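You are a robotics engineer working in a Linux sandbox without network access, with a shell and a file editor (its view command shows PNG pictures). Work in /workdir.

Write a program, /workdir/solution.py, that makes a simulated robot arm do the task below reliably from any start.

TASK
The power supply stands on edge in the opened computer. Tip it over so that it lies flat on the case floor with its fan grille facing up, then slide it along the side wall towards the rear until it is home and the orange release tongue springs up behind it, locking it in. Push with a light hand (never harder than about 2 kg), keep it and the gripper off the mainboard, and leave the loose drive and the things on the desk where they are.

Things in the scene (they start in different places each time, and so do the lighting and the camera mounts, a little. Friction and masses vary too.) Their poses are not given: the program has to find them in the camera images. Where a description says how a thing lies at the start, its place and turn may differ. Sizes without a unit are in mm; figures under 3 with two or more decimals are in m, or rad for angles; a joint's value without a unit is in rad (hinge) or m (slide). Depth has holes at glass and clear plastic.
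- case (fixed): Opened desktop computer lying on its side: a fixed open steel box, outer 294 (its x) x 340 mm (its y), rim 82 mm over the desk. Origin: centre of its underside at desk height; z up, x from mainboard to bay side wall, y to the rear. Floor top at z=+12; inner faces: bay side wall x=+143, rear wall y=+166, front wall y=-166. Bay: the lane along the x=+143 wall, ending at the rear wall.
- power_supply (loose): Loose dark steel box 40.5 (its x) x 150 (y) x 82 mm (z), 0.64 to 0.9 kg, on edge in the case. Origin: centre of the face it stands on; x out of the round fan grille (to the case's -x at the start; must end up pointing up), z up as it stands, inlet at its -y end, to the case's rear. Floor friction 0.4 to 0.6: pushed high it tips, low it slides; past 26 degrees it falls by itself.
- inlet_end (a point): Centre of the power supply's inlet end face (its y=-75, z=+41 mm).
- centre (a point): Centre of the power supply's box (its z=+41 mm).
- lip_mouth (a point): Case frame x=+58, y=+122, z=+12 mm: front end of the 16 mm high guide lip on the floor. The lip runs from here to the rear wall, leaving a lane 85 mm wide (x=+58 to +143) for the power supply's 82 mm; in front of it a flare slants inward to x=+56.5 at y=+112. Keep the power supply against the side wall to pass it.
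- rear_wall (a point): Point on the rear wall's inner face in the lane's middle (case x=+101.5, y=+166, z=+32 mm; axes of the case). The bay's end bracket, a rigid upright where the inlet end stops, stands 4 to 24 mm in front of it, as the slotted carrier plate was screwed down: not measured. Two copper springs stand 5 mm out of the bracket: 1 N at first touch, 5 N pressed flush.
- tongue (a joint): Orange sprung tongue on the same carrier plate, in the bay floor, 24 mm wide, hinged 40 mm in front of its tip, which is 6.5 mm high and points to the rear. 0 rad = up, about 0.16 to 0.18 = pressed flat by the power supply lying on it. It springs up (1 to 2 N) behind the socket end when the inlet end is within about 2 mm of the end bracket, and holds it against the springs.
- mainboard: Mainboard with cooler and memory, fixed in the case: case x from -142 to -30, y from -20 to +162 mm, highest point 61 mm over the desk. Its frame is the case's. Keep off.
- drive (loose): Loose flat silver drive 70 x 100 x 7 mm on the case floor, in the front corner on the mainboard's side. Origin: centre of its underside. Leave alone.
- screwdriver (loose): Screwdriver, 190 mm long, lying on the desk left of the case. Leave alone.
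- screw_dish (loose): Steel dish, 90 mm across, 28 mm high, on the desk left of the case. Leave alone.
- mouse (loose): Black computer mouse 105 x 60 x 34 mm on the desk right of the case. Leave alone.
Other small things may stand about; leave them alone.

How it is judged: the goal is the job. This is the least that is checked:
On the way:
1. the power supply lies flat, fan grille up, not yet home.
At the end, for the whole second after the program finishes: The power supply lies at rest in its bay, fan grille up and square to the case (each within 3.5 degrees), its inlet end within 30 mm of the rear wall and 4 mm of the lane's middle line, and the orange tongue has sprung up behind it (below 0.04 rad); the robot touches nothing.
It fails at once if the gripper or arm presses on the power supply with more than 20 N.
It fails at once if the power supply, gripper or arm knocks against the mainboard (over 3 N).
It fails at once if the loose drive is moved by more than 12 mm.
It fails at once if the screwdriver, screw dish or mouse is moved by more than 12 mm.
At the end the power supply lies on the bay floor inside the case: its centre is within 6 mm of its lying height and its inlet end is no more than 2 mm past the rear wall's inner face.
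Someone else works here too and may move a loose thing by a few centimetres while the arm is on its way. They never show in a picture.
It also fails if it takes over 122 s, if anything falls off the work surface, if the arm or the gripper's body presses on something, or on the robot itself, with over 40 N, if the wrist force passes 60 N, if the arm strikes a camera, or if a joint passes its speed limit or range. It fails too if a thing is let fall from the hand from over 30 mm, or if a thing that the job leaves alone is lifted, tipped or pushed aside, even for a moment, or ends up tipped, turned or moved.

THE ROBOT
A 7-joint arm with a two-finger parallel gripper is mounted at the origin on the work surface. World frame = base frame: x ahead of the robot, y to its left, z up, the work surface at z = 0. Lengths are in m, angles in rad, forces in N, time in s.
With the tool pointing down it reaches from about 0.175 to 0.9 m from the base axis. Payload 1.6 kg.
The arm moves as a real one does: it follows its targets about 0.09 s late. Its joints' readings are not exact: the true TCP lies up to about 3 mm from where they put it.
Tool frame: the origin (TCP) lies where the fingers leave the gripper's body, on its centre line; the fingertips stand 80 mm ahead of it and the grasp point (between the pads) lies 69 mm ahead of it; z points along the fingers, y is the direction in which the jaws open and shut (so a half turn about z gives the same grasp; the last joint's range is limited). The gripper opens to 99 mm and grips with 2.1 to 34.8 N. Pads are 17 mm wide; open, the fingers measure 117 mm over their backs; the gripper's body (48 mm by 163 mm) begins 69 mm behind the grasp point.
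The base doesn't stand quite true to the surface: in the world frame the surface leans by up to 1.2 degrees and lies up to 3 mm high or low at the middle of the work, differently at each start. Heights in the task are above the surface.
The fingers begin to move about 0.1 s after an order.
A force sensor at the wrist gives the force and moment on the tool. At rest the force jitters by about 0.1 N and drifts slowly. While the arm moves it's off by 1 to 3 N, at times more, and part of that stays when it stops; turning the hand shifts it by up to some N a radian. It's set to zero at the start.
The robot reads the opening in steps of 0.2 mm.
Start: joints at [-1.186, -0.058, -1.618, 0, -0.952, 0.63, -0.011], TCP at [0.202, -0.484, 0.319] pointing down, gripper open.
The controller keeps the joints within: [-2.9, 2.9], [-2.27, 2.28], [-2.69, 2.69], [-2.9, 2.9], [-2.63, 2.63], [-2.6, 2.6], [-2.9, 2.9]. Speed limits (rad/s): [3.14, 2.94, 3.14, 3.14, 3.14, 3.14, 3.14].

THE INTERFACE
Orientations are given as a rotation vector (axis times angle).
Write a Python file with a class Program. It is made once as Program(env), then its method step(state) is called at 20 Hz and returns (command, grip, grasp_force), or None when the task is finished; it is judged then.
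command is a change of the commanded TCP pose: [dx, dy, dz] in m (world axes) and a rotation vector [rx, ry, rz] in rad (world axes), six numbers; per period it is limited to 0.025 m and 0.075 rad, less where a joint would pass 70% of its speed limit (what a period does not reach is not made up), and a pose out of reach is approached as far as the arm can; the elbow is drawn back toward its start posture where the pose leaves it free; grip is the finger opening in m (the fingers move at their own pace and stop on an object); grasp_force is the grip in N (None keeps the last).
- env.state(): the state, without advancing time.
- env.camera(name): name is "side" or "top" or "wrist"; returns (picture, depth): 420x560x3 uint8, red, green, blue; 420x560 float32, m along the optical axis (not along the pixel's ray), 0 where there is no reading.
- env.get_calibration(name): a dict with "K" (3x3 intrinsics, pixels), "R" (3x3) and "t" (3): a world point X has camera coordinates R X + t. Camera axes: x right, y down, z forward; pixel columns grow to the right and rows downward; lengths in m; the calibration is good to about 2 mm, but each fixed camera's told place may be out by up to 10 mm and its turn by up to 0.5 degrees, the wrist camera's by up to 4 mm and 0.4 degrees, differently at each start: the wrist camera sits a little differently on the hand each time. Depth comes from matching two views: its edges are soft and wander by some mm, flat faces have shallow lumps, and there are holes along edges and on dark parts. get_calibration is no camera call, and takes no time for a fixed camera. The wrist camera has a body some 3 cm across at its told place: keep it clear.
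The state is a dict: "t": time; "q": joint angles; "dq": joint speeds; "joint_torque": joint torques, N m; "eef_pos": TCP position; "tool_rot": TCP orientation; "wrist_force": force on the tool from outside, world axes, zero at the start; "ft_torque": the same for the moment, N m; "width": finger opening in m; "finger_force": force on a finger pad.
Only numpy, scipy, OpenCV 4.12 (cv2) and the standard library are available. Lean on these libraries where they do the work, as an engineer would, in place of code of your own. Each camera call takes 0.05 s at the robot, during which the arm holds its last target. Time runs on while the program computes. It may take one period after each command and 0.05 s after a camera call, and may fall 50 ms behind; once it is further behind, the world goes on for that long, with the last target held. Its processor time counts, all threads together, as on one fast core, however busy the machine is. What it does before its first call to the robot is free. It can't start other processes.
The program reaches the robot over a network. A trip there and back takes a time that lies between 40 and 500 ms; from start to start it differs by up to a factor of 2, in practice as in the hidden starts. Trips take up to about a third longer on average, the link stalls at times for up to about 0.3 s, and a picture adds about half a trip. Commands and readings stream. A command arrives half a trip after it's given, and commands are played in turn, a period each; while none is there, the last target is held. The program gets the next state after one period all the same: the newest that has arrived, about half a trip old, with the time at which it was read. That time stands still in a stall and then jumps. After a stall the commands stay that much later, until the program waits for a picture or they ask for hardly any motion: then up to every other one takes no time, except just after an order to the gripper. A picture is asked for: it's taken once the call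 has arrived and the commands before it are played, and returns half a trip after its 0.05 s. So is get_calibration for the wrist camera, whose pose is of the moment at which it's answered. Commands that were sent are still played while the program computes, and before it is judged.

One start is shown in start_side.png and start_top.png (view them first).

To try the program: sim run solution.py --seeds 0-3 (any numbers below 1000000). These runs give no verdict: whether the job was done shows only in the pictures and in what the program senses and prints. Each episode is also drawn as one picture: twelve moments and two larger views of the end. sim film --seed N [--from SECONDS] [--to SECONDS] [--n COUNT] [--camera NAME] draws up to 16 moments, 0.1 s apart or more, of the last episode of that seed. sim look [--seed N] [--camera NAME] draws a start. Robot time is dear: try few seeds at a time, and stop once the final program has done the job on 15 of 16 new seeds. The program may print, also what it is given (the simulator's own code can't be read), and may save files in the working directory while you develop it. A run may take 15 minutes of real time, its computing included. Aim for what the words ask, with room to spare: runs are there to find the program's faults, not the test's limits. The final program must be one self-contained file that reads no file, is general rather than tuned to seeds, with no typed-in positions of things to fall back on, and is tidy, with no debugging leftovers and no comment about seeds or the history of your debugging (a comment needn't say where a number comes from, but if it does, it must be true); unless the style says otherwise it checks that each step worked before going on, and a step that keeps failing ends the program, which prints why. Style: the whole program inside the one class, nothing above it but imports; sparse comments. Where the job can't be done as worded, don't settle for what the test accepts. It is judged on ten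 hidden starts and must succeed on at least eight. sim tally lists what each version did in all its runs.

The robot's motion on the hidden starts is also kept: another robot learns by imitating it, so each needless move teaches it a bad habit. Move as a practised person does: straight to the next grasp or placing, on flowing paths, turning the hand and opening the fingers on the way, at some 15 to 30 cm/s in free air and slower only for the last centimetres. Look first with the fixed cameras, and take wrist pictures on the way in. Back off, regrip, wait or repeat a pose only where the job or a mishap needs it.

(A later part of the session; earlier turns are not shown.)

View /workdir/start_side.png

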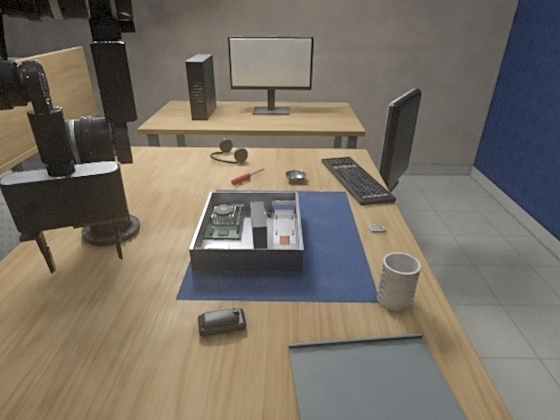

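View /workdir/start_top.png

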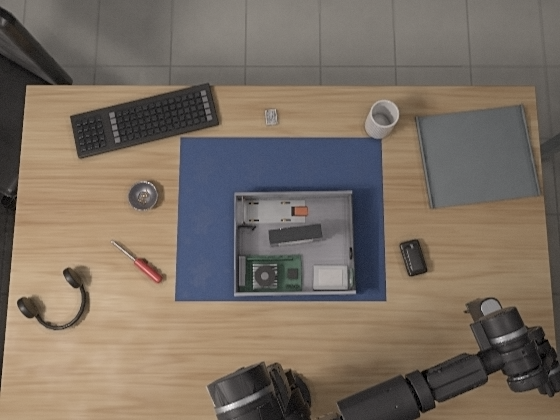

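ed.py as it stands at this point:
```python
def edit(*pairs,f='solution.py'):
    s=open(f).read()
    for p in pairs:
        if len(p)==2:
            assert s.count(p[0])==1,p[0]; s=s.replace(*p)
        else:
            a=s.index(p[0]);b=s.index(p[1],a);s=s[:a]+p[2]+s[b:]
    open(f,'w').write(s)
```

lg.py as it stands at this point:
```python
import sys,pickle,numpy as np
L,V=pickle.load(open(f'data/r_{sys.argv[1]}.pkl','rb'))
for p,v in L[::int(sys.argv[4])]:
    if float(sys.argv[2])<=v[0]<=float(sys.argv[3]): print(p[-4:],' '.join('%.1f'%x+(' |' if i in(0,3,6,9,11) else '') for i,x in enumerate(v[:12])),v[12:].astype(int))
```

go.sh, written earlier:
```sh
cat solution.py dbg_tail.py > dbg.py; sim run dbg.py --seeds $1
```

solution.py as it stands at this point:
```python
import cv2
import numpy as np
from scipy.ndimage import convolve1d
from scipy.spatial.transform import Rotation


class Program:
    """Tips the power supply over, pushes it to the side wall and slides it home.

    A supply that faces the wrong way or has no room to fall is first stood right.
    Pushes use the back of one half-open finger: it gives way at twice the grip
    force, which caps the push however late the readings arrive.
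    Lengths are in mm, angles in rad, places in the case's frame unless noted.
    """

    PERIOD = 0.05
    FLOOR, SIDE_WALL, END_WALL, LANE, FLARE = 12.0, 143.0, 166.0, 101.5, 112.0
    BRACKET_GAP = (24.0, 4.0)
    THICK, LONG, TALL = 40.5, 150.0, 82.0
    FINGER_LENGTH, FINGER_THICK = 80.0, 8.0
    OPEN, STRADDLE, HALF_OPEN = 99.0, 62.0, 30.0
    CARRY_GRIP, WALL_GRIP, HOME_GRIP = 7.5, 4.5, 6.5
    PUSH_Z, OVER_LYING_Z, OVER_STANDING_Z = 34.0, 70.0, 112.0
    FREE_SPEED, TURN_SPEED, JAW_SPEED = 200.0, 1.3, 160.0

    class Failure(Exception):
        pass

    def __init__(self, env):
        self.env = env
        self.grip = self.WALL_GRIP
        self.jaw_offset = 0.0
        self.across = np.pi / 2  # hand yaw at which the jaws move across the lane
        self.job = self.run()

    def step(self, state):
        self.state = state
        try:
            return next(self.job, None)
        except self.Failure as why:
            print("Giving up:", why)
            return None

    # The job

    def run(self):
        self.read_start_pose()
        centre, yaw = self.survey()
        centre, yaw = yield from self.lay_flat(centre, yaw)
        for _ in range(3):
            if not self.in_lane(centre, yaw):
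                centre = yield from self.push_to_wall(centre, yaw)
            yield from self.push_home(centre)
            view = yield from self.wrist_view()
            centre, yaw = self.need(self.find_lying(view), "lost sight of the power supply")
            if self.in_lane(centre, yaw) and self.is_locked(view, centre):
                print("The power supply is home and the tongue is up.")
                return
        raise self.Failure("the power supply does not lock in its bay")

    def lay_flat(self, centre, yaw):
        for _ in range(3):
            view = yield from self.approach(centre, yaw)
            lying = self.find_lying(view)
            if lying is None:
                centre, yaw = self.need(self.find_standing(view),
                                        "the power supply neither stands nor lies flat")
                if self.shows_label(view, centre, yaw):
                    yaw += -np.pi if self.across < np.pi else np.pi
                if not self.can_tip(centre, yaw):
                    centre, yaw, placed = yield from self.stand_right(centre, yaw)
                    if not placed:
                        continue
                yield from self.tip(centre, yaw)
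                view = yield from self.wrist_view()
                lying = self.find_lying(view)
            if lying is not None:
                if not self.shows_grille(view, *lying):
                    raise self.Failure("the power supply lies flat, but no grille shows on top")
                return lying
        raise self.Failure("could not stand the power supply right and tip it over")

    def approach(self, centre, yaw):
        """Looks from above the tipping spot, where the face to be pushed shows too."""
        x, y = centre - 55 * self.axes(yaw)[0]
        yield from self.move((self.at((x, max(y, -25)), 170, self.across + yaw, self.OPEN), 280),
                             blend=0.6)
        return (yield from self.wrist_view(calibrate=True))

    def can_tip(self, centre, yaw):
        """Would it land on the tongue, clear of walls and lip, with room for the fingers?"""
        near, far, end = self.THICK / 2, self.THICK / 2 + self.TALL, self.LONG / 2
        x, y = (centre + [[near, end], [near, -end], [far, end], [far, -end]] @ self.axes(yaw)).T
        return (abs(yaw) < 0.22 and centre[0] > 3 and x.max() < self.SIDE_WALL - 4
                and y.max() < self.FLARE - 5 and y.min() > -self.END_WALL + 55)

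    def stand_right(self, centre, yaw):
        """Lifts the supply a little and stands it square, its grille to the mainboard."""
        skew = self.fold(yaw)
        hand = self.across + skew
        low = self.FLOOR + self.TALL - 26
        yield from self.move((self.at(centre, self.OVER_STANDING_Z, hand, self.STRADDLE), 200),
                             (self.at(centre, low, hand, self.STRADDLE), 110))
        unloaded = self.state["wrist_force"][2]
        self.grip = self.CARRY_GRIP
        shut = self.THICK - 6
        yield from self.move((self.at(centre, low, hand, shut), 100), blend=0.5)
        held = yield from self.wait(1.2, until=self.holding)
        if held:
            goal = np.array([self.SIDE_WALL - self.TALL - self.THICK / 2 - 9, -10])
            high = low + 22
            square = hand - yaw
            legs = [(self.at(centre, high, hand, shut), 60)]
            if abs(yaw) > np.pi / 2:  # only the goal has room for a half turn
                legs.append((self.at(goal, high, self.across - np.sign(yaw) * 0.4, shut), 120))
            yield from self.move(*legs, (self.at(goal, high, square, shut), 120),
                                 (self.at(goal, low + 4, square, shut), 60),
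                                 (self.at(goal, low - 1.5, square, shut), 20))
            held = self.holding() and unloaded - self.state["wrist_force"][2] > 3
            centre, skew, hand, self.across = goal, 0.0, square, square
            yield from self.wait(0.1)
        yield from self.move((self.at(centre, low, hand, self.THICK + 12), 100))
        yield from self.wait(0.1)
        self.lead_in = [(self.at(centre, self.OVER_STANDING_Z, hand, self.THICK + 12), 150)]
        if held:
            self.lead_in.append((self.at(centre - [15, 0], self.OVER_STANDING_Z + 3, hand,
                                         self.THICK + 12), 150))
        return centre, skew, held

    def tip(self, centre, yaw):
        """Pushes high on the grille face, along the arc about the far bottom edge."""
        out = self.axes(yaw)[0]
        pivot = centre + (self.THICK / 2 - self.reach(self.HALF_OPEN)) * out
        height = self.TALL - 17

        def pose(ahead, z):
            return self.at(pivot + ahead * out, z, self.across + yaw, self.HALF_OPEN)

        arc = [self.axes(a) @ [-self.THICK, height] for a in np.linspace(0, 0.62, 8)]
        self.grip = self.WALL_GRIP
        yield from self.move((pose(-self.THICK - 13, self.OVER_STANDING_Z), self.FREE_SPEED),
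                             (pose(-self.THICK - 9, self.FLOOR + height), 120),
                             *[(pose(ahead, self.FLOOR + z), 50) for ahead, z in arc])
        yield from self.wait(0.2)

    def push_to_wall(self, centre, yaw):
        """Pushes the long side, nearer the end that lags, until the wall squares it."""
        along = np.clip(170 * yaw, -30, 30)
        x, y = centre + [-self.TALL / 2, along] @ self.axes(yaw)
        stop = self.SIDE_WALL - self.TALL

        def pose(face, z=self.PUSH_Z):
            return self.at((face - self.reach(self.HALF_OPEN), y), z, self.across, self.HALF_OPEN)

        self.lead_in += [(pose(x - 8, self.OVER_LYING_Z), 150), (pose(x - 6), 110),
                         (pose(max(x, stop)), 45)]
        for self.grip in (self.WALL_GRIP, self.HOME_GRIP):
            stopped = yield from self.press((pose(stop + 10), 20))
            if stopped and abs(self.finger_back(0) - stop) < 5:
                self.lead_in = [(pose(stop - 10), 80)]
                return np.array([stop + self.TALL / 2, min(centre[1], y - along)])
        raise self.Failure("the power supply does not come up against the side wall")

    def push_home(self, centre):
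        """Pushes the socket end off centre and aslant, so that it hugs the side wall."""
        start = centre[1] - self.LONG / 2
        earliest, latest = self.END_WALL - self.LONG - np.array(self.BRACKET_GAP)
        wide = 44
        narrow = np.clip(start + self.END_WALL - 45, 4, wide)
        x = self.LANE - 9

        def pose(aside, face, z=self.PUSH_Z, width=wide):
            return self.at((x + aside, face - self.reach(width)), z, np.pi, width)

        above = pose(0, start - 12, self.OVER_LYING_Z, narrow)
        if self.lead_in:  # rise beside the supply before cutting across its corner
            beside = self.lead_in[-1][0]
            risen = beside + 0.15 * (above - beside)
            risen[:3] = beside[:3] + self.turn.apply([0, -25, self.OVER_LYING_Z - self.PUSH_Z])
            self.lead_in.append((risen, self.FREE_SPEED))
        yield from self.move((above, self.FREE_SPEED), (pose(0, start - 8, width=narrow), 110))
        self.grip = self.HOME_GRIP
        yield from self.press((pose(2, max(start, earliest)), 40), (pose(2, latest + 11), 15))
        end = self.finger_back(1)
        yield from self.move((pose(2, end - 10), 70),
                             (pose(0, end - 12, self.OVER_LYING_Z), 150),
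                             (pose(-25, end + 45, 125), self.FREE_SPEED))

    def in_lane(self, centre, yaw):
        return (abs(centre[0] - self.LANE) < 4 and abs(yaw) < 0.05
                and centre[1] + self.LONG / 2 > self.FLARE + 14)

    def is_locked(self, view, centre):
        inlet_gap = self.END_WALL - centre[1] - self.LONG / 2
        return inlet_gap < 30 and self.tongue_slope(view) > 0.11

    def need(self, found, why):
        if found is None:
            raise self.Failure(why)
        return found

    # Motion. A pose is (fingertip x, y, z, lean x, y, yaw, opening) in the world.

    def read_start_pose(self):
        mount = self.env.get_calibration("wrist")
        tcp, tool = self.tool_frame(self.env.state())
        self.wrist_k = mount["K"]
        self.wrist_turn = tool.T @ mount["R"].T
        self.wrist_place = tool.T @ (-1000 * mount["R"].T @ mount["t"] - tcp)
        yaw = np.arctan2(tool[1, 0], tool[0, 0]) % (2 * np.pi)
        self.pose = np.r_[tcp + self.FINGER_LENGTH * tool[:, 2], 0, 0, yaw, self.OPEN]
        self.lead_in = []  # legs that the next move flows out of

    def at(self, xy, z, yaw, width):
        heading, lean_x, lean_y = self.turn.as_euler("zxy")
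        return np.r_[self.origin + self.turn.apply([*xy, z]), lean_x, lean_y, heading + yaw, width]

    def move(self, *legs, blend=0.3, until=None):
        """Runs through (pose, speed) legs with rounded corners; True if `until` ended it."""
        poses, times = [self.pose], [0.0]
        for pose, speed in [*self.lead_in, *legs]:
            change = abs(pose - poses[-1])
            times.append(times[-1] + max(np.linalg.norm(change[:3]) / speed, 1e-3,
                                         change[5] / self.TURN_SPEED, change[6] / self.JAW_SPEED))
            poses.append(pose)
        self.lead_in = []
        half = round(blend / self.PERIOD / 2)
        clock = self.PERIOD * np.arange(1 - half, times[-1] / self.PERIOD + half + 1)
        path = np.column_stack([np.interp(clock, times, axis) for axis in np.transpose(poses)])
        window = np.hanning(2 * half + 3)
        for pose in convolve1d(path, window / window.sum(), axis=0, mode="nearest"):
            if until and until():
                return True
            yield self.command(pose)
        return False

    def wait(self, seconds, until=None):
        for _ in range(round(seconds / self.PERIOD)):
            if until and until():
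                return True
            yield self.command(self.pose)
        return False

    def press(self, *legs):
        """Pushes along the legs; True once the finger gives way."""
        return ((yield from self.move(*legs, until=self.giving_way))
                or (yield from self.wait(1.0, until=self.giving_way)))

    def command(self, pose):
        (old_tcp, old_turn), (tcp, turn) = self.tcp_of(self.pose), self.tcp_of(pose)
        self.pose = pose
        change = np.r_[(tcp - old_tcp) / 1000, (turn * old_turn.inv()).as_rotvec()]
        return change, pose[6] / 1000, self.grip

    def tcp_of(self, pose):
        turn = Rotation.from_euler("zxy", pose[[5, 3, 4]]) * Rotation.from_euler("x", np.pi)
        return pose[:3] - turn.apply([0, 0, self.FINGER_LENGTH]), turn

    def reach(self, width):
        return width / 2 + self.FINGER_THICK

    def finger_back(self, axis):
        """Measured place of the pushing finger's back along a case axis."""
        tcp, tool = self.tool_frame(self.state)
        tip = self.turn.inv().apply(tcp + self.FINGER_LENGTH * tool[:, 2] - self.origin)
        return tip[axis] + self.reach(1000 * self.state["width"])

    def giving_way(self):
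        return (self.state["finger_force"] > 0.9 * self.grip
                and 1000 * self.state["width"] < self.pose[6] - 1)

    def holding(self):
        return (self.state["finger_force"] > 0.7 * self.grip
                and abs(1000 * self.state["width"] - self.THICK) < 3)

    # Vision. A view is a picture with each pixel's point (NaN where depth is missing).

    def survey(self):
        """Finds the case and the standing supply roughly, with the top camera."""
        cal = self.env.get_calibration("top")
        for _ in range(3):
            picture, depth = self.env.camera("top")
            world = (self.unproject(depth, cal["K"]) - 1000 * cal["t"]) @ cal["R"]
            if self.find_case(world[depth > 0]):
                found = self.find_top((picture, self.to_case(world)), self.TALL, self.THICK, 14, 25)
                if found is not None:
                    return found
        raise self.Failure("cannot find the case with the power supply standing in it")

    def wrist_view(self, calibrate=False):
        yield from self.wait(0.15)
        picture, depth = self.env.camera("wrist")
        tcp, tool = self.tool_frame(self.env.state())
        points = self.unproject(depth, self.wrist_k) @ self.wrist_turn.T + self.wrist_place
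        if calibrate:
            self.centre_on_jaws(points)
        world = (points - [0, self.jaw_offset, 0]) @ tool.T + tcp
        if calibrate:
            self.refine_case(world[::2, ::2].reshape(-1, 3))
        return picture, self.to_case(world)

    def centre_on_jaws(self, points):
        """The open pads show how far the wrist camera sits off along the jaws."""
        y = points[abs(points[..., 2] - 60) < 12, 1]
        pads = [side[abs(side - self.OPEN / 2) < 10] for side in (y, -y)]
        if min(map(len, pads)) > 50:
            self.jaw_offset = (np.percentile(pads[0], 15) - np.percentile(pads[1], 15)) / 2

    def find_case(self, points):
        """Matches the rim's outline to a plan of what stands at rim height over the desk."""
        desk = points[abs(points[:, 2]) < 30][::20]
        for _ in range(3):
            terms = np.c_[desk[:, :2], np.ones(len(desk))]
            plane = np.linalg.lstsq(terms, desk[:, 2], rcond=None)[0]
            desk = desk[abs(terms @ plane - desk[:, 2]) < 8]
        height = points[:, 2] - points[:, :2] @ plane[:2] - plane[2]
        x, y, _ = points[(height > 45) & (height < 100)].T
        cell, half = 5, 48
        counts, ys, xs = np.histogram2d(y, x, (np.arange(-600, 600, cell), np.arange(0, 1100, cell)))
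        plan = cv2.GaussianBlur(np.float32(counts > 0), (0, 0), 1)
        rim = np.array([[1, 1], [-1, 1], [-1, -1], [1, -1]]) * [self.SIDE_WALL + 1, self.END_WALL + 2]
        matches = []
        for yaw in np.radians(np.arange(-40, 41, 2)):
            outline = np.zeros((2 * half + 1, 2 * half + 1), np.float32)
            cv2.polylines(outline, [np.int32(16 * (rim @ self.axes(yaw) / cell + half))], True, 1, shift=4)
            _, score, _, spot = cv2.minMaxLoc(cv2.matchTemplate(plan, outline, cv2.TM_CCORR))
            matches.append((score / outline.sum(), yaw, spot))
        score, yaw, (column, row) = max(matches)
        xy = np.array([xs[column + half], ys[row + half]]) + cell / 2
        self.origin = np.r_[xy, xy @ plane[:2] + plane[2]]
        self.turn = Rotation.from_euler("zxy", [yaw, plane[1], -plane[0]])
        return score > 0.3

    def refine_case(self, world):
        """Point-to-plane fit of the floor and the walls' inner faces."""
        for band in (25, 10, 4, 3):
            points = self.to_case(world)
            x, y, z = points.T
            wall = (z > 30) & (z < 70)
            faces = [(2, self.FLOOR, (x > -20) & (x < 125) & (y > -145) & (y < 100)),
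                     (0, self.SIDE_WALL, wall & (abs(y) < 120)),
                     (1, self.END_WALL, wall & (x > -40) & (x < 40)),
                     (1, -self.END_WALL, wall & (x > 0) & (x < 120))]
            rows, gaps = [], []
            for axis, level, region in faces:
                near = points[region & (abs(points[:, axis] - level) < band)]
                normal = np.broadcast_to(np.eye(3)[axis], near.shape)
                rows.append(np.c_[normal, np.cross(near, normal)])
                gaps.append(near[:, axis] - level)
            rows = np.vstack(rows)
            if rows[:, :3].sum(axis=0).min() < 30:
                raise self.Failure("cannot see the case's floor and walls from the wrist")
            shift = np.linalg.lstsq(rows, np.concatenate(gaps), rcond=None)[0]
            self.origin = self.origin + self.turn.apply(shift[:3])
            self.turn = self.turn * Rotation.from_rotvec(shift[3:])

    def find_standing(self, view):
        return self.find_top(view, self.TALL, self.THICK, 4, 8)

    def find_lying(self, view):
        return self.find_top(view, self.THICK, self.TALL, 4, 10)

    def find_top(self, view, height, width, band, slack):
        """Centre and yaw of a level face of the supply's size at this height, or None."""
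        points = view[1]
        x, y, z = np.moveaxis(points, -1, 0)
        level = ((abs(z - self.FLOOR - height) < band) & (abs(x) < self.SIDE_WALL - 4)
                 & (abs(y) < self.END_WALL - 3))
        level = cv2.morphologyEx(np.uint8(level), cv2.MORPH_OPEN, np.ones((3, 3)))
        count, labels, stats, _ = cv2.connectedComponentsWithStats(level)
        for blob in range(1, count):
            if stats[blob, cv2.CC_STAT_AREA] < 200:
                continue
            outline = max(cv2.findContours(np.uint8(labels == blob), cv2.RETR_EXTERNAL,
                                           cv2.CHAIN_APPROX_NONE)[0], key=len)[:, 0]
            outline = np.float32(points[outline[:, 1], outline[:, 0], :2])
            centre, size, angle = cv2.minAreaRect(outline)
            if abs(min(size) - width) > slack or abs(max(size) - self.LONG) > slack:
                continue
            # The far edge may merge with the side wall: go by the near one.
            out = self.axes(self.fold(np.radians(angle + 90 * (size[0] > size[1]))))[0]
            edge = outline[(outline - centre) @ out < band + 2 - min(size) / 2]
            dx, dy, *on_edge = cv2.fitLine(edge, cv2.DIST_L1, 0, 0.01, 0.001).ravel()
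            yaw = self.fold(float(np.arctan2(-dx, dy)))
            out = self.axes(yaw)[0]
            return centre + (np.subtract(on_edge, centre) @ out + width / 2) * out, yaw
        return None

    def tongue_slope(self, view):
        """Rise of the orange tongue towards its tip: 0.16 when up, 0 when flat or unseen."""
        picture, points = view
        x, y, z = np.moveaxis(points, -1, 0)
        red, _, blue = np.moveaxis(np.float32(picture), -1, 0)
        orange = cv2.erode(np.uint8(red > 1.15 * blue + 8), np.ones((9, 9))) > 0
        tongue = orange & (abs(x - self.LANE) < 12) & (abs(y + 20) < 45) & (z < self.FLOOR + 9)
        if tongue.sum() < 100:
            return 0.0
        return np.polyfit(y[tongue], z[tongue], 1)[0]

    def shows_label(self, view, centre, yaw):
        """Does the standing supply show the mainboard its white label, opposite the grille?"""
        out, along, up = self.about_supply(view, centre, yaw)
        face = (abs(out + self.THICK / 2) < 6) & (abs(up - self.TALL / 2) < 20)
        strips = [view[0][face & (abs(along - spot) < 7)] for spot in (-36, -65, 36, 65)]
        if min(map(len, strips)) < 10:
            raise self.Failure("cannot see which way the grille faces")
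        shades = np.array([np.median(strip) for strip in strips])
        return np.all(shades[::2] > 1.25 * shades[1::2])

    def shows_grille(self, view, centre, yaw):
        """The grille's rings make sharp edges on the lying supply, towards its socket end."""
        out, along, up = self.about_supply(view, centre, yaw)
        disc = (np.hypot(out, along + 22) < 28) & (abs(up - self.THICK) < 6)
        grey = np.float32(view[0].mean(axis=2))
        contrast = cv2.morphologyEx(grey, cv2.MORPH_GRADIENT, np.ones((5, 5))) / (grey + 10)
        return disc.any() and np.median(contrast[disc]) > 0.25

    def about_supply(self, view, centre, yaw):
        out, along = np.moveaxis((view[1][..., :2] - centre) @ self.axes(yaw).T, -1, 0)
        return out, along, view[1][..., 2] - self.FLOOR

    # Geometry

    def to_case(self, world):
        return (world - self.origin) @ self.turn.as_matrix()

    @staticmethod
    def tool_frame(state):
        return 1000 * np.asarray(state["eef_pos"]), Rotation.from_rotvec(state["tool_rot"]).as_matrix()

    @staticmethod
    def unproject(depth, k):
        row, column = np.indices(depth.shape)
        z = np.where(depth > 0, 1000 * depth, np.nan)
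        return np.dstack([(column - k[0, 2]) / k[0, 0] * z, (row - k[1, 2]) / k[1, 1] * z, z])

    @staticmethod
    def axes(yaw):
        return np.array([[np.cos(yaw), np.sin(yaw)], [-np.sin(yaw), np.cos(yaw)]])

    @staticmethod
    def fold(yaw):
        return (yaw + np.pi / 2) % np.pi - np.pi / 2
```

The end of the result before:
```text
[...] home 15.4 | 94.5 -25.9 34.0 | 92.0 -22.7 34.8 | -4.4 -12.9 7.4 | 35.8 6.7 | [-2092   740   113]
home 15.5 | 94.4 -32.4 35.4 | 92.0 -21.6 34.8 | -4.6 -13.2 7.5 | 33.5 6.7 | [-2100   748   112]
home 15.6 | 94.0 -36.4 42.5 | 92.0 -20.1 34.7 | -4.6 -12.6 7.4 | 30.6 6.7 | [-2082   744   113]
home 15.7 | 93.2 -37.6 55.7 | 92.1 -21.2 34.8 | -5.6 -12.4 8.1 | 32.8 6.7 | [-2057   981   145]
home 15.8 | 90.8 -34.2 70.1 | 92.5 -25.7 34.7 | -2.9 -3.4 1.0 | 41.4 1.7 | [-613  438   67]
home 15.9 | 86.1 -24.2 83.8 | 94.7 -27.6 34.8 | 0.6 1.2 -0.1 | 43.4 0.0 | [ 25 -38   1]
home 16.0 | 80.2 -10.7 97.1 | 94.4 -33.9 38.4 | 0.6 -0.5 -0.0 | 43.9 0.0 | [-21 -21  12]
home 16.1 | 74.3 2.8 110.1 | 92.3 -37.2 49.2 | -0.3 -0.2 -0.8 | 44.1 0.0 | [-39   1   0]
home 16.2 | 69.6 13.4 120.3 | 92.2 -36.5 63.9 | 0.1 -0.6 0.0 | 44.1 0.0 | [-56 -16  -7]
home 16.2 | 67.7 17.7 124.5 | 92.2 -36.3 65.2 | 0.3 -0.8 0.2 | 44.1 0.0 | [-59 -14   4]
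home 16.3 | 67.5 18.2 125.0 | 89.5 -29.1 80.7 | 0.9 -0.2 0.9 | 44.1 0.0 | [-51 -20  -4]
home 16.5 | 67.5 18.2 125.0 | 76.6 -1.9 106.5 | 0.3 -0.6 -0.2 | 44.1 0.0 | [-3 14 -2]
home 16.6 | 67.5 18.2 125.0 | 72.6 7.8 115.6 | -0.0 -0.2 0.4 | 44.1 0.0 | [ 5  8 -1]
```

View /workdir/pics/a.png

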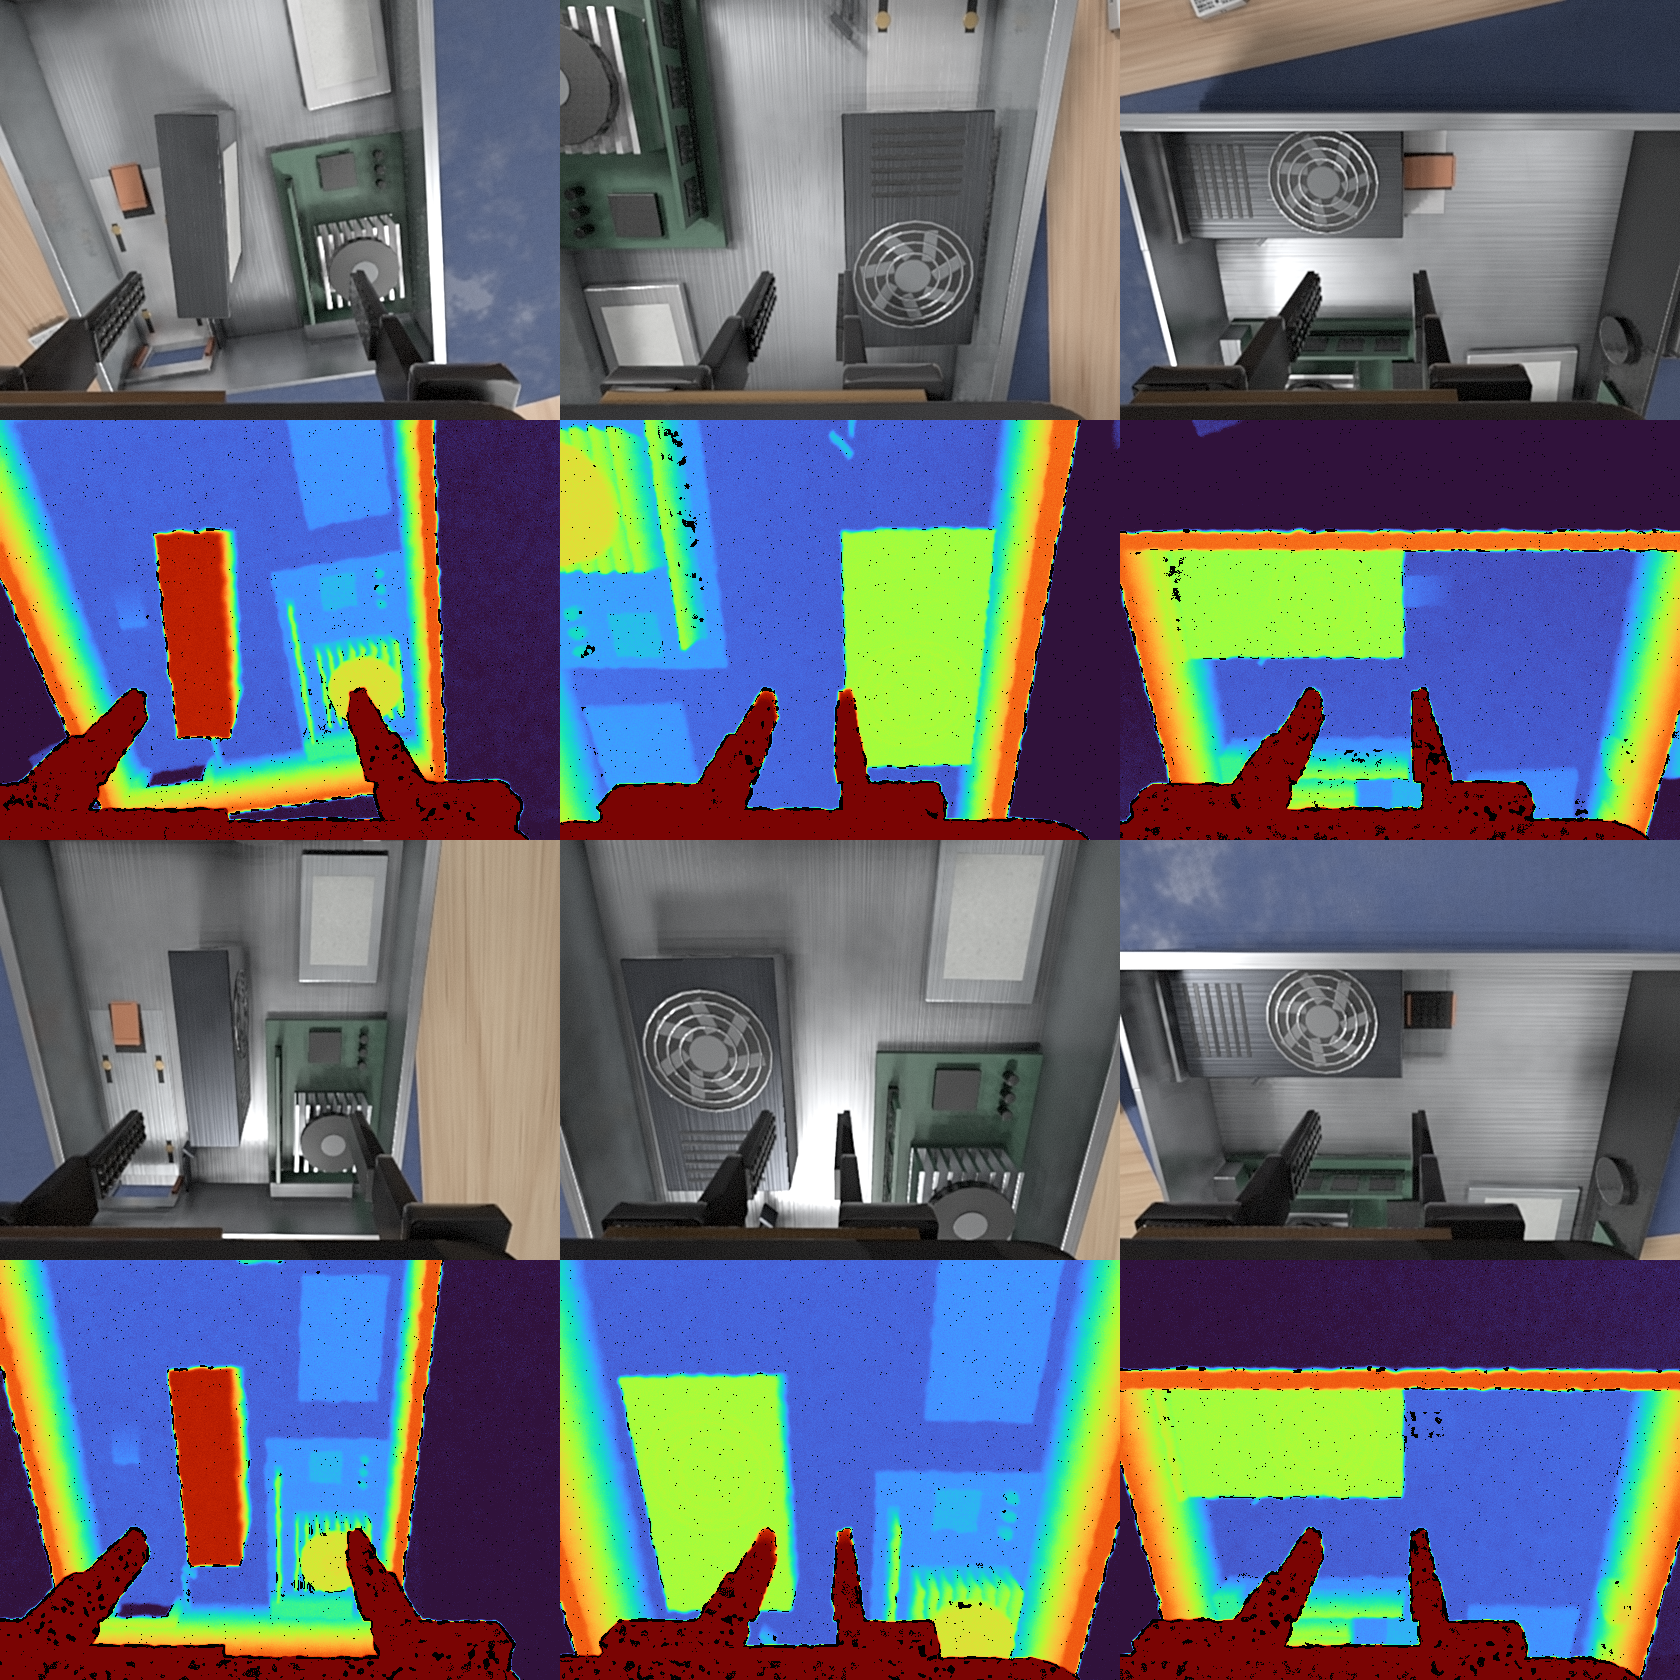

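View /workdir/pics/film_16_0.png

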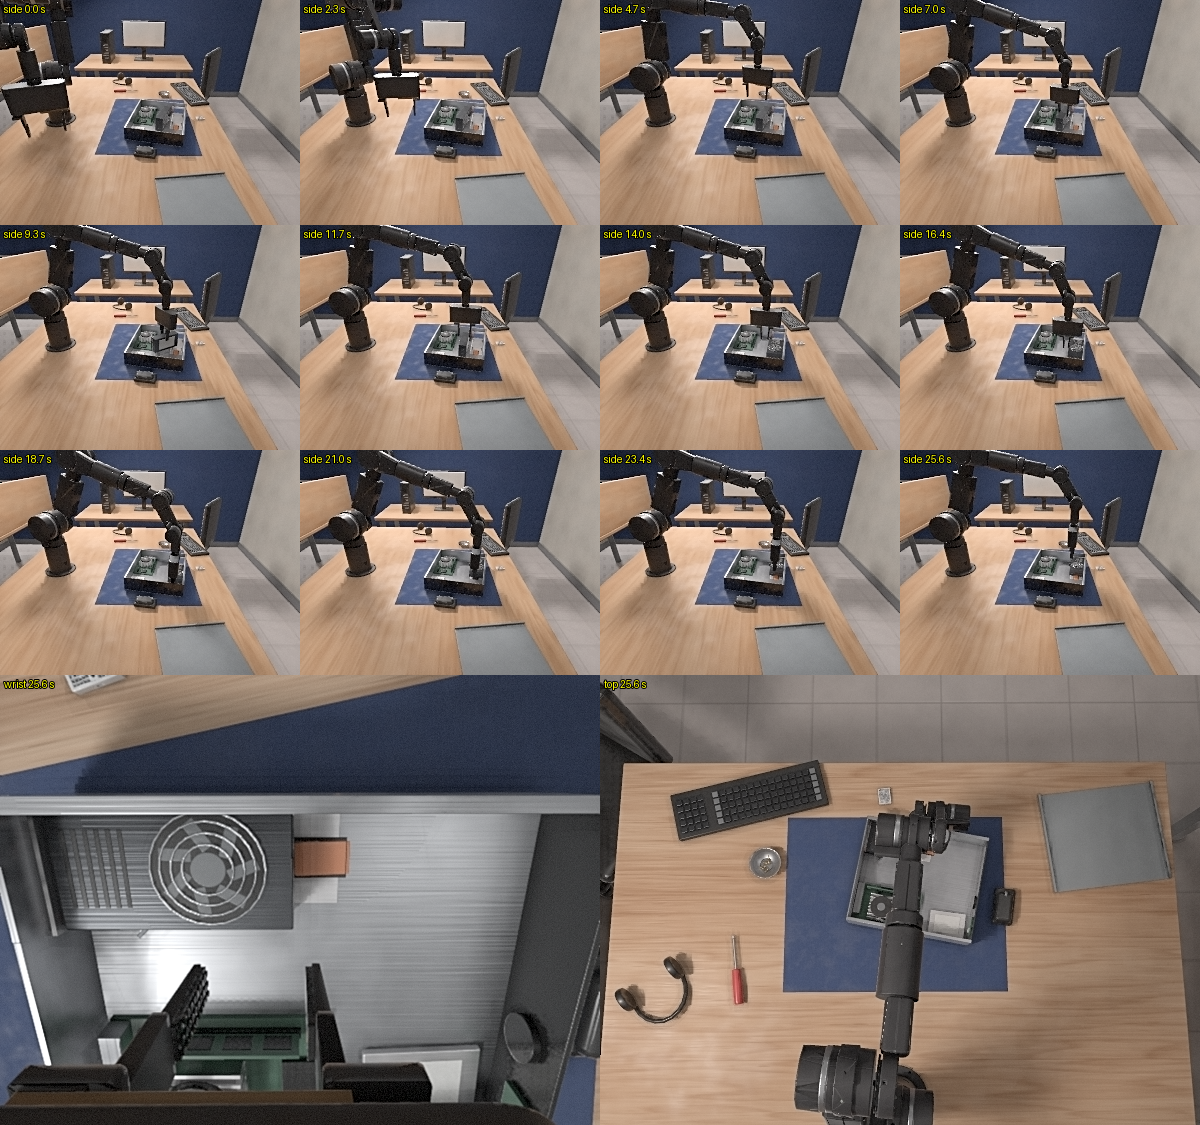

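```bash
cd /workdir; python3 - <<'E'
import pickle,numpy as np
L,V=pickle.load(open('data/r_6677.pkl','rb'));Q=V[1][1].reshape(-1,3)
q=Q[(Q[:,0]<-20)&(Q[:,0]>-130)&(Q[:,2]>28)&(Q[:,2]<65)&(abs(Q[:,1])<130)]
for c in ([31.75,-10],[45,-30]): print(c,np.sort(np.linalg.norm(q[:,:2]-c,axis=1))[5])
from ed import edit
edit(
('''        for _ in range(3):
            if not self.in_lane''','''        for grip in (self.HOME_GRIP, self.FIRM_GRIP, self.FIRM_GRIP):
            if not self.in_lane'''),
('self.push_home(centre)','self.push_home(centre, grip)'),
('def push_home(self, centre)','def push_home(self, centre, grip)'),
('off centre and aslant, so that it hugs','off centre, so that the inlet end hugs'),
('CARRY_GRIP, WALL_GRIP, HOME_GRIP = 7.5, 4.5, 6.5','CARRY_GRIP, WALL_GRIP, HOME_GRIP, FIRM_GRIP = 7.5, 4.5, 6.5, 7.5'),
('FINGER_LENGTH, FINGER_THICK = 80.0, 8.0','FINGER_LENGTH, FINGER_THICK, FINGER_EDGE = 80.0, 7.0, 7.2'),
('        self.jaw_offset = 0.0\n',''),
('x, y = centre - 55 * self.axes(yaw)[0]','x, y = centre - (75 + self.wrist_place[1] * np.sin(self.across)) * self.axes(yaw)[0]'),
('            if abs(yaw) > np.pi / 2:','            yield from self.move(*legs','''            if abs(yaw) > np.pi / 2:  # the half turn needs the room between board and side wall
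                for heading in self.across - np.sign(yaw) * np.array([0.4, np.pi - 0.4]):
                    legs.append((self.at((45, -30), high, heading, shut), 120))
'''),
('        self.lead_in += [(pose(x - 8','            if stopped and','''        self.lead_in += [(pose(x - 9, self.OVER_LYING_Z), 150), (pose(x - 7), 110)]
        for grip in (self.WALL_GRIP, self.HOME_GRIP):
            stopped = yield from self.press(grip, (pose(max(x, stop)), 40), (pose(stop + 9), 20))
'''),
('        yield from self.move((above','    def in_lane','''        self.lead_in += [(above, self.FREE_SPEED), (pose(0, start - 8, self.PUSH_Z - 1, narrow), 110)]
        yield from self.press(grip, (pose(0, start, width=narrow), 40),
                              (pose(0.5, max(start, earliest)), 40), (pose(0.5, latest + 11), 15),
                              side_load=(-1, 0, 1))
        end = self.finger_back(1)
        yield from self.move((pose(0, end - 10), 70),
                             (pose(0, end - 12, self.OVER_LYING_Z), 150),
                             (pose(-40, end + 25, 120), self.FREE_SPEED))

'''),
('    def move(','    def wait','''    def plan(self, legs, blend=0.3):
        """Poses, one a period, through (pose, speed) legs with rounded corners.

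        Also gives each pose's time from the end of the lead-in.
        """
        poses, times = [self.pose], [0.0]
        for pose, speed in [*self.lead_in, *legs]:
            change = abs(pose - poses[-1])
            times.append(times[-1] + max(np.linalg.norm(change[:3]) / speed, 1e-3,
                                         change[5] / self.TURN_SPEED, change[6] / self.JAW_SPEED))
            poses.append(pose)
        led_in, self.lead_in = times[len(self.lead_in)], []
        half = round(blend / self.PERIOD / 2)
        clock = self.PERIOD * np.arange(1 - half, times[-1] / self.PERIOD + half + 1)
        path = np.column_stack([np.interp(clock, times, axis) for axis in np.transpose(poses)])
        window = np.hanning(2 * half + 3)
        return convolve1d(path, window / window.sum(), axis=0, mode="nearest"), clock - led_in

    def move(self, *legs, blend=0.3):
        for pose in self.plan(legs, blend)[0]:
            yield self.command(pose)

'''),
('    def press(','    def command','''    def press(self, grip, *legs, side_load=(0, 0, 0)):
        """Pushes along the legs; True once the finger gives way.

        On axes with a side load, the path yields so as to feel just that force:
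        a wedged finger would spend the capped push on friction.
        """
        self.grip = grip
        free, trim = [], np.zeros(3)
        for pose, time in zip(*self.plan(legs)):
            force = self.turn.inv().apply(self.state["wrist_force"])
            if time < 0.2:
                free = [*free[-5:], force]
            elif time > 0.5 and self.giving_way():
                return True
            else:
                excess = (force - np.mean(free, axis=0) - side_load) * np.not_equal(side_load, 0)
                trim = np.clip(trim + 0.35 * self.PERIOD * excess, [-1.5, 0, -1], [0.5, 0, 3])
            yield self.command(pose + np.r_[self.turn.apply(trim), 0, 0, 0, 0])
        return (yield from self.wait(1.0, until=self.giving_way))

'''),
('''        if calibrate:
            self.centre_on_jaws''','''        if calibrate:
            self.refine''','''        if calibrate:
            offset = self.mount_error(points)
            self.wrist_place, points = self.wrist_place - offset, points - offset
        world = points @ tool.T + tcp
'''),
('    def centre_on_jaws','    def find_case','''    def mount_error(self, points):
        """The open fingers, seen in the tool's frame, show how far off the wrist camera sits."""
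        x, y, _ = points[abs(points[..., 2] - 65) < 7].T
        pads = [side[abs(side - self.OPEN / 2) < 12] for side in (y, -y)]
        if min(map(len, pads)) < 50:
            return np.zeros(3)
        across = (np.percentile(pads[0], 15) - np.percentile(pads[1], 15)) / 2
        return np.clip([np.percentile(x, 25) + self.FINGER_EDGE, across, 0], -5, 5)

'''),
('''            if abs(min(size) - width) > slack''','            edge = outline','''            extra = max(size) - self.LONG
            if abs(min(size) - width) > slack or not -slack < extra < max(self.BRACKET_GAP):
                continue
            # The face may merge with side wall and bracket: go by the two other edges.
            out, along = self.axes(self.fold(np.radians(angle + 90 * (size[0] > size[1]))))
            centre = centre - max(extra, 0) / 2 * along
'''))
E
sh go.sh 1-4; python3 lg.py 6677 7 11 2
```

```text
[31.75, -10] 73.05100832997383
[45, -30] 75.32374444997573
seed 1: ran (22.15 s)
  peaks (forces smoothed over 0.04 s; joint_speed as a share of its limit): {'wrist_N': 15.16, 'joint_speed': 0.45}
  printed:
    top 82.0 [34.1 11.4] -23.3 deg; top 82.0 [34.4  9.9] -21.4 deg; shows_label False [(226, 112.0), (253, 110.0), (190, 116.0), (156, 116.0)]
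    top 40.5 [93.9 -7.6] 2.3 deg; shows_grille True [(7063, 0.54)]
    back 0 60.6; back 1 0.0; top 40.5 [101.9  72.6] 0.6 deg; tongue 0.183
    The power supply is home and the tongue is up.
     approach t=0.0 F=1.7 ff=0.0 | stand_right t=3.5 F=8.8 ff=7.5 | tip t=8.4 F=8.6 ff=7.5 | push_to_wall t=11.1 F=10.3 ff=4.6 | push_home t=13.4 F=16.1 ff=6.8 | id 21658
seed 2: ran (18.51 s)
  peaks (forces smoothed over 0.04 s; joint_speed as a share of its limit): {'wrist_N': 16.37, 'joint_speed': 0.48}
  printed:
    top 82.0 [ 8.4 -9.3] -0.1 deg; top 82.0 [ 7.7 -9. ] 0.4 deg; shows_label False [(126, 82.0), (147, 86.0), (111, 89.0), (70, 84.0)]
    top 40.5 [69.4 -7.2] 0.9 deg; shows_grille True [(7041, 0.54)]
    back 0 61.8; back 1 7.8; top 40.5 [103.2  79.9] -0.2 deg; tongue 0.164
    The power supply is home and the tongue is up.
     approach t=0.0 F=1.7 ff=0.0 | tip t=3.6 F=1.9 ff=0.7 | push_to_wall t=6.6 F=11.2 ff=4.7 | push_home t=9.4 F=16.7 ff=6.8 | id 17344
seed 3: ran (22.02 s)
  peaks (forces smoothed over 0.04 s; joint_speed as a share of its limit): {'wrist_N': 13.64, 'joint_speed': 0.45}
  printed:
    top 82.0 [26.6 28.1] 10.6 deg; top 82.0 [23.1 20.8] 9.0 deg; shows_label False [(126, 59.0), (176, 67.0), (112, 67.0), (87, 101.0)]
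    top 40.5 [93.3 -7.8] 1.7 deg; shows_grille True [(7089, 0.57)]
    back 0 60.5; back 1 0.6; Giving up: lost sight of the power supply
     approach t=0.0 F=1.9 ff=0.0 | stand_right t=3.1 F=8.6 ff=7.5 | tip t=8.1 F=8.5 ff=7.5 | push_to_wall t=10.8 F=9.4 ff=4.6 | push_home t=13.1 F=14.2 ff=6.7 | id 3395
seed 4: ran (17.47 s)
  peaks (forces smoothed over 0.04 s; joint_speed as a share of its limit): {'wrist_N': 14.61, 'joint_speed': 0.48}
  printed:
    top 82.0 [11.9  8.2] 4.7 deg; top 82.0 [ 9.9 13.3] 3.3 deg; shows_label False [(181, 118.0), (198, 124.0), (142, 75.0), (106, 71.0)]
    top 40.5 [71.  15.2] 2.8 deg; shows_grille True [(7232, 0.47)]
    back 0 60.9; back 1 -0.4; Giving up: lost sight of the power supply
     approach t=0.0 F=2.5 ff=0.0 | tip t=3.7 F=2.6 ff=0.8 | push_to_wall t=6.9 F=10.3 ff=4.6 | push_home t=9.5 F=15.2 ff=6.7 | id 3315
seed 1 drawn, picture: /workdir/pics/film_20_1.png
seed 2 drawn, picture: /workdir/pics/film_20_2.png
seed 3 drawn, picture: /workdir/pics/film_20_3.png
seed 4 drawn, picture: /workdir/pics/film_20_4.png
4 run
ight 7.0 | 29.0 -0.3 90.0 | 25.5 10.4 68.8 | 0.4 0.1 -8.8 | 40.5 7.5 | [  3  53 -13]
ight 7.2 | 30.3 -5.0 90.0 | 25.0 10.5 72.5 | 0.2 0.5 -8.6 | 40.5 7.5 | [17 45  0]
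ight 7.3 | 31.3 -8.5 90.0 | 25.5 10.6 79.5 | 0.2 0.0 -9.2 | 40.5 7.5 | [ 6 -3 -5]
ight 7.4 | 31.7 -9.9 90.0 | 26.8 10.5 87.5 | 0.9 0.4 -8.4 | 40.5 7.5 | [ 53  11 -19]
ight 7.5 | 31.7 -10.0 90.0 | 28.1 7.7 91.3 | 0.3 0.5 -7.9 | 40.5 7.5 | [ 52   7 -12]
ight 7.6 | 31.7 -10.0 90.0 | 29.0 4.0 91.8 | 0.7 0.5 -9.3 | 40.5 7.5 | [35  4  3]
ight 7.7 | 31.7 -10.0 90.0 | 29.7 0.3 91.6 | -0.3 -0.4 -9.0 | 40.5 7.5 | [ 8 14 -1]
ight 7.8 | 31.7 -10.0 90.0 | 30.8 -5.2 91.2 | -0.2 0.1 -8.8 | 40.5 7.5 | [-20  16  -3]
ight 7.9 | 31.7 -10.0 90.0 | 31.6 -8.4 91.0 | 0.3 -0.1 -8.4 | 40.5 7.5 | [-39  17   0]
ight 8.0 | 31.7 -10.0 90.0 | 31.9 -9.6 91.0 | -0.2 0.1 -8.9 | 40.5 7.5 | [-19  25   3]
ight 8.1 | 31.7 -10.0 90.0 | 31.9 -9.7 91.0 | -0.2 0.9 -9.0 | 40.5 7.5 | [15 36 -1]
ight 8.2 | 31.7 -10.0 90.0 | 31.9 -9.7 91.0 | -0.9 -0.1 -8.6 | 40.5 7.5 | [-1 36  0]
ight 8.2 | 31.7 -10.0 90.0 | 31.9 -9.7 91.0 | -1.2 0.5 -8.4 | 40.5 7.5 | [ 5 42 -6]
ight 8.3 | 31.7 -10.0 90.0 | 31.9 -9.7 91.0 | -0.4 -0.3 -8.8 | 40.5 7.5 | [ 3 52  0]
ight 8.5 | 31.7 -10.0 90.0 | 32.5 -9.6 91.2 | -1.1 -0.2 -8.3 | 40.5 7.5 | [  5 115  -1]
ight 8.5 | 31.7 -10.0 90.0 | 32.4 -9.6 91.2 | -1.1 0.4 -9.0 | 40.5 7.5 | [-6 49 -9]
ight 8.7 | 31.7 -10.0 90.0 | 32.4 -9.6 91.2 | -0.4 -1.2 -9.5 | 40.5 7.5 | [-15  67  -4]
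ight 8.8 | 31.7 -10.0 90.0 | 32.4 -9.6 91.2 | -0.1 -0.1 -8.9 | 40.5 7.5 | [-25  66  -3]
ight 8.9 | 31.7 -10.0 90.0 | 32.5 -9.6 91.3 | -1.1 -0.9 -8.9 | 40.5 7.5 | [ -1 116  -2]
ight 9.0 | 31.7 -10.0 90.0 | 32.5 -9.6 91.3 | -1.0 -0.8 -8.2 | 40.5 7.5 | [-34  76  -8]
ight 9.1 | 31.7 -10.0 90.0 | 32.5 -9.6 91.3 | -1.2 -1.1 -8.7 | 40.5 7.5 | [-52  72 -12]
ight 9.2 | 31.7 -10.0 90.0 | 32.5 -9.6 91.3 | -0.6 -0.8 -9.0 | 40.5 7.5 | [-45  64 -13]
ight 9.3 | 31.8 -10.0 89.9 | 32.5 -9.6 91.3 | -0.8 -0.7 -8.5 | 40.5 7.5 | [-57  72 -15]
ight 9.4 | 31.8 -10.0 88.6 | 32.4 -9.6 91.3 | -0.8 -1.0 -8.6 | 40.5 7.5 | [-52  68 -12]
ight 9.4 | 31.7 -10.0 84.5 | 32.4 -9.6 91.3 | -0.8 -0.9 -8.4 | 40.5 7.5 | [-66  58 -14]
ight 9.5 | 31.7 -10.0 78.8 | 32.4 -9.6 91.2 | -0.8 -0.8 -9.1 | 40.5 7.5 | [-69  58 -16]
ight 9.6 | 31.7 -10.0 73.7 | 32.4 -9.7 91.3 | 0.2 -0.9 -8.4 | 40.5 7.5 | [-75  56 -14]
ight 9.8 | 31.7 -10.0 70.4 | 32.4 -9.7 91.2 | -0.7 -1.1 -8.8 | 40.5 7.5 | [-79  46  -5]
ight 9.9 | 31.7 -10.0 68.3 | 32.3 -9.7 91.1 | -0.9 -1.7 -8.8 | 40.5 7.5 | [-87  66  -8]
ight 10.0 | 31.7 -10.0 67.0 | 32.7 -9.7 89.9 | -1.4 -1.3 -8.3 | 40.5 7.5 | [-88  46   2]
ight 10.1 | 31.7 -10.0 66.5 | 33.1 -9.7 85.6 | -0.6 -1.0 -8.2 | 40.5 7.5 | [-80   1  -4]
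ight 10.2 | 31.7 -10.0 66.5 | 32.3 -9.9 78.4 | -0.6 -1.1 -9.0 | 40.5 7.5 | [-84  26 -10]
ight 10.3 | 31.7 -10.0 66.5 | 31.3 -10.0 72.1 | -0.6 -1.8 -9.1 | 40.5 7.5 | [-83  55 -16]
ight 10.4 | 31.7 -10.0 66.9 | 31.5 -10.0 69.3 | -0.8 -0.1 -2.4 | 40.5 7.5 | [ 88  78 -57]
ight 10.5 | 31.7 -10.0 67.5 | 31.8 -10.0 69.2 | -2.6 -0.4 1.1 | 40.5 7.5 | [102 718 -25]
ight 10.5 | 31.8 -10.0 67.9 | 31.9 -10.0 69.2 | -3.8 0.0 3.3 | 40.5 7.5 | [185 936 -26]
ight 10.6 | 31.8 -10.0 68.0 | 31.9 -10.0 69.2 | -5.3 0.1 6.3 | 40.5 7.5 | [ 219 1174  -21]
ight 10.8 | 31.8 -10.0 68.0 | 31.9 -10.0 69.2 | -5.6 0.5 7.5 | 40.5 7.5 | [ 254 1209  -23]
tip 10.9 | 31.8 -10.0 69.5 | 32.3 -10.0 69.2 | -3.2 -1.1 2.4 | 41.4 1.6 | [ 35 649 -33]
tip 11.0 | 31.8 -10.0 77.0 | 34.2 -10.2 69.4 | -0.5 -1.3 -0.2 | 47.0 0.0 | [-55   7 -16]
```

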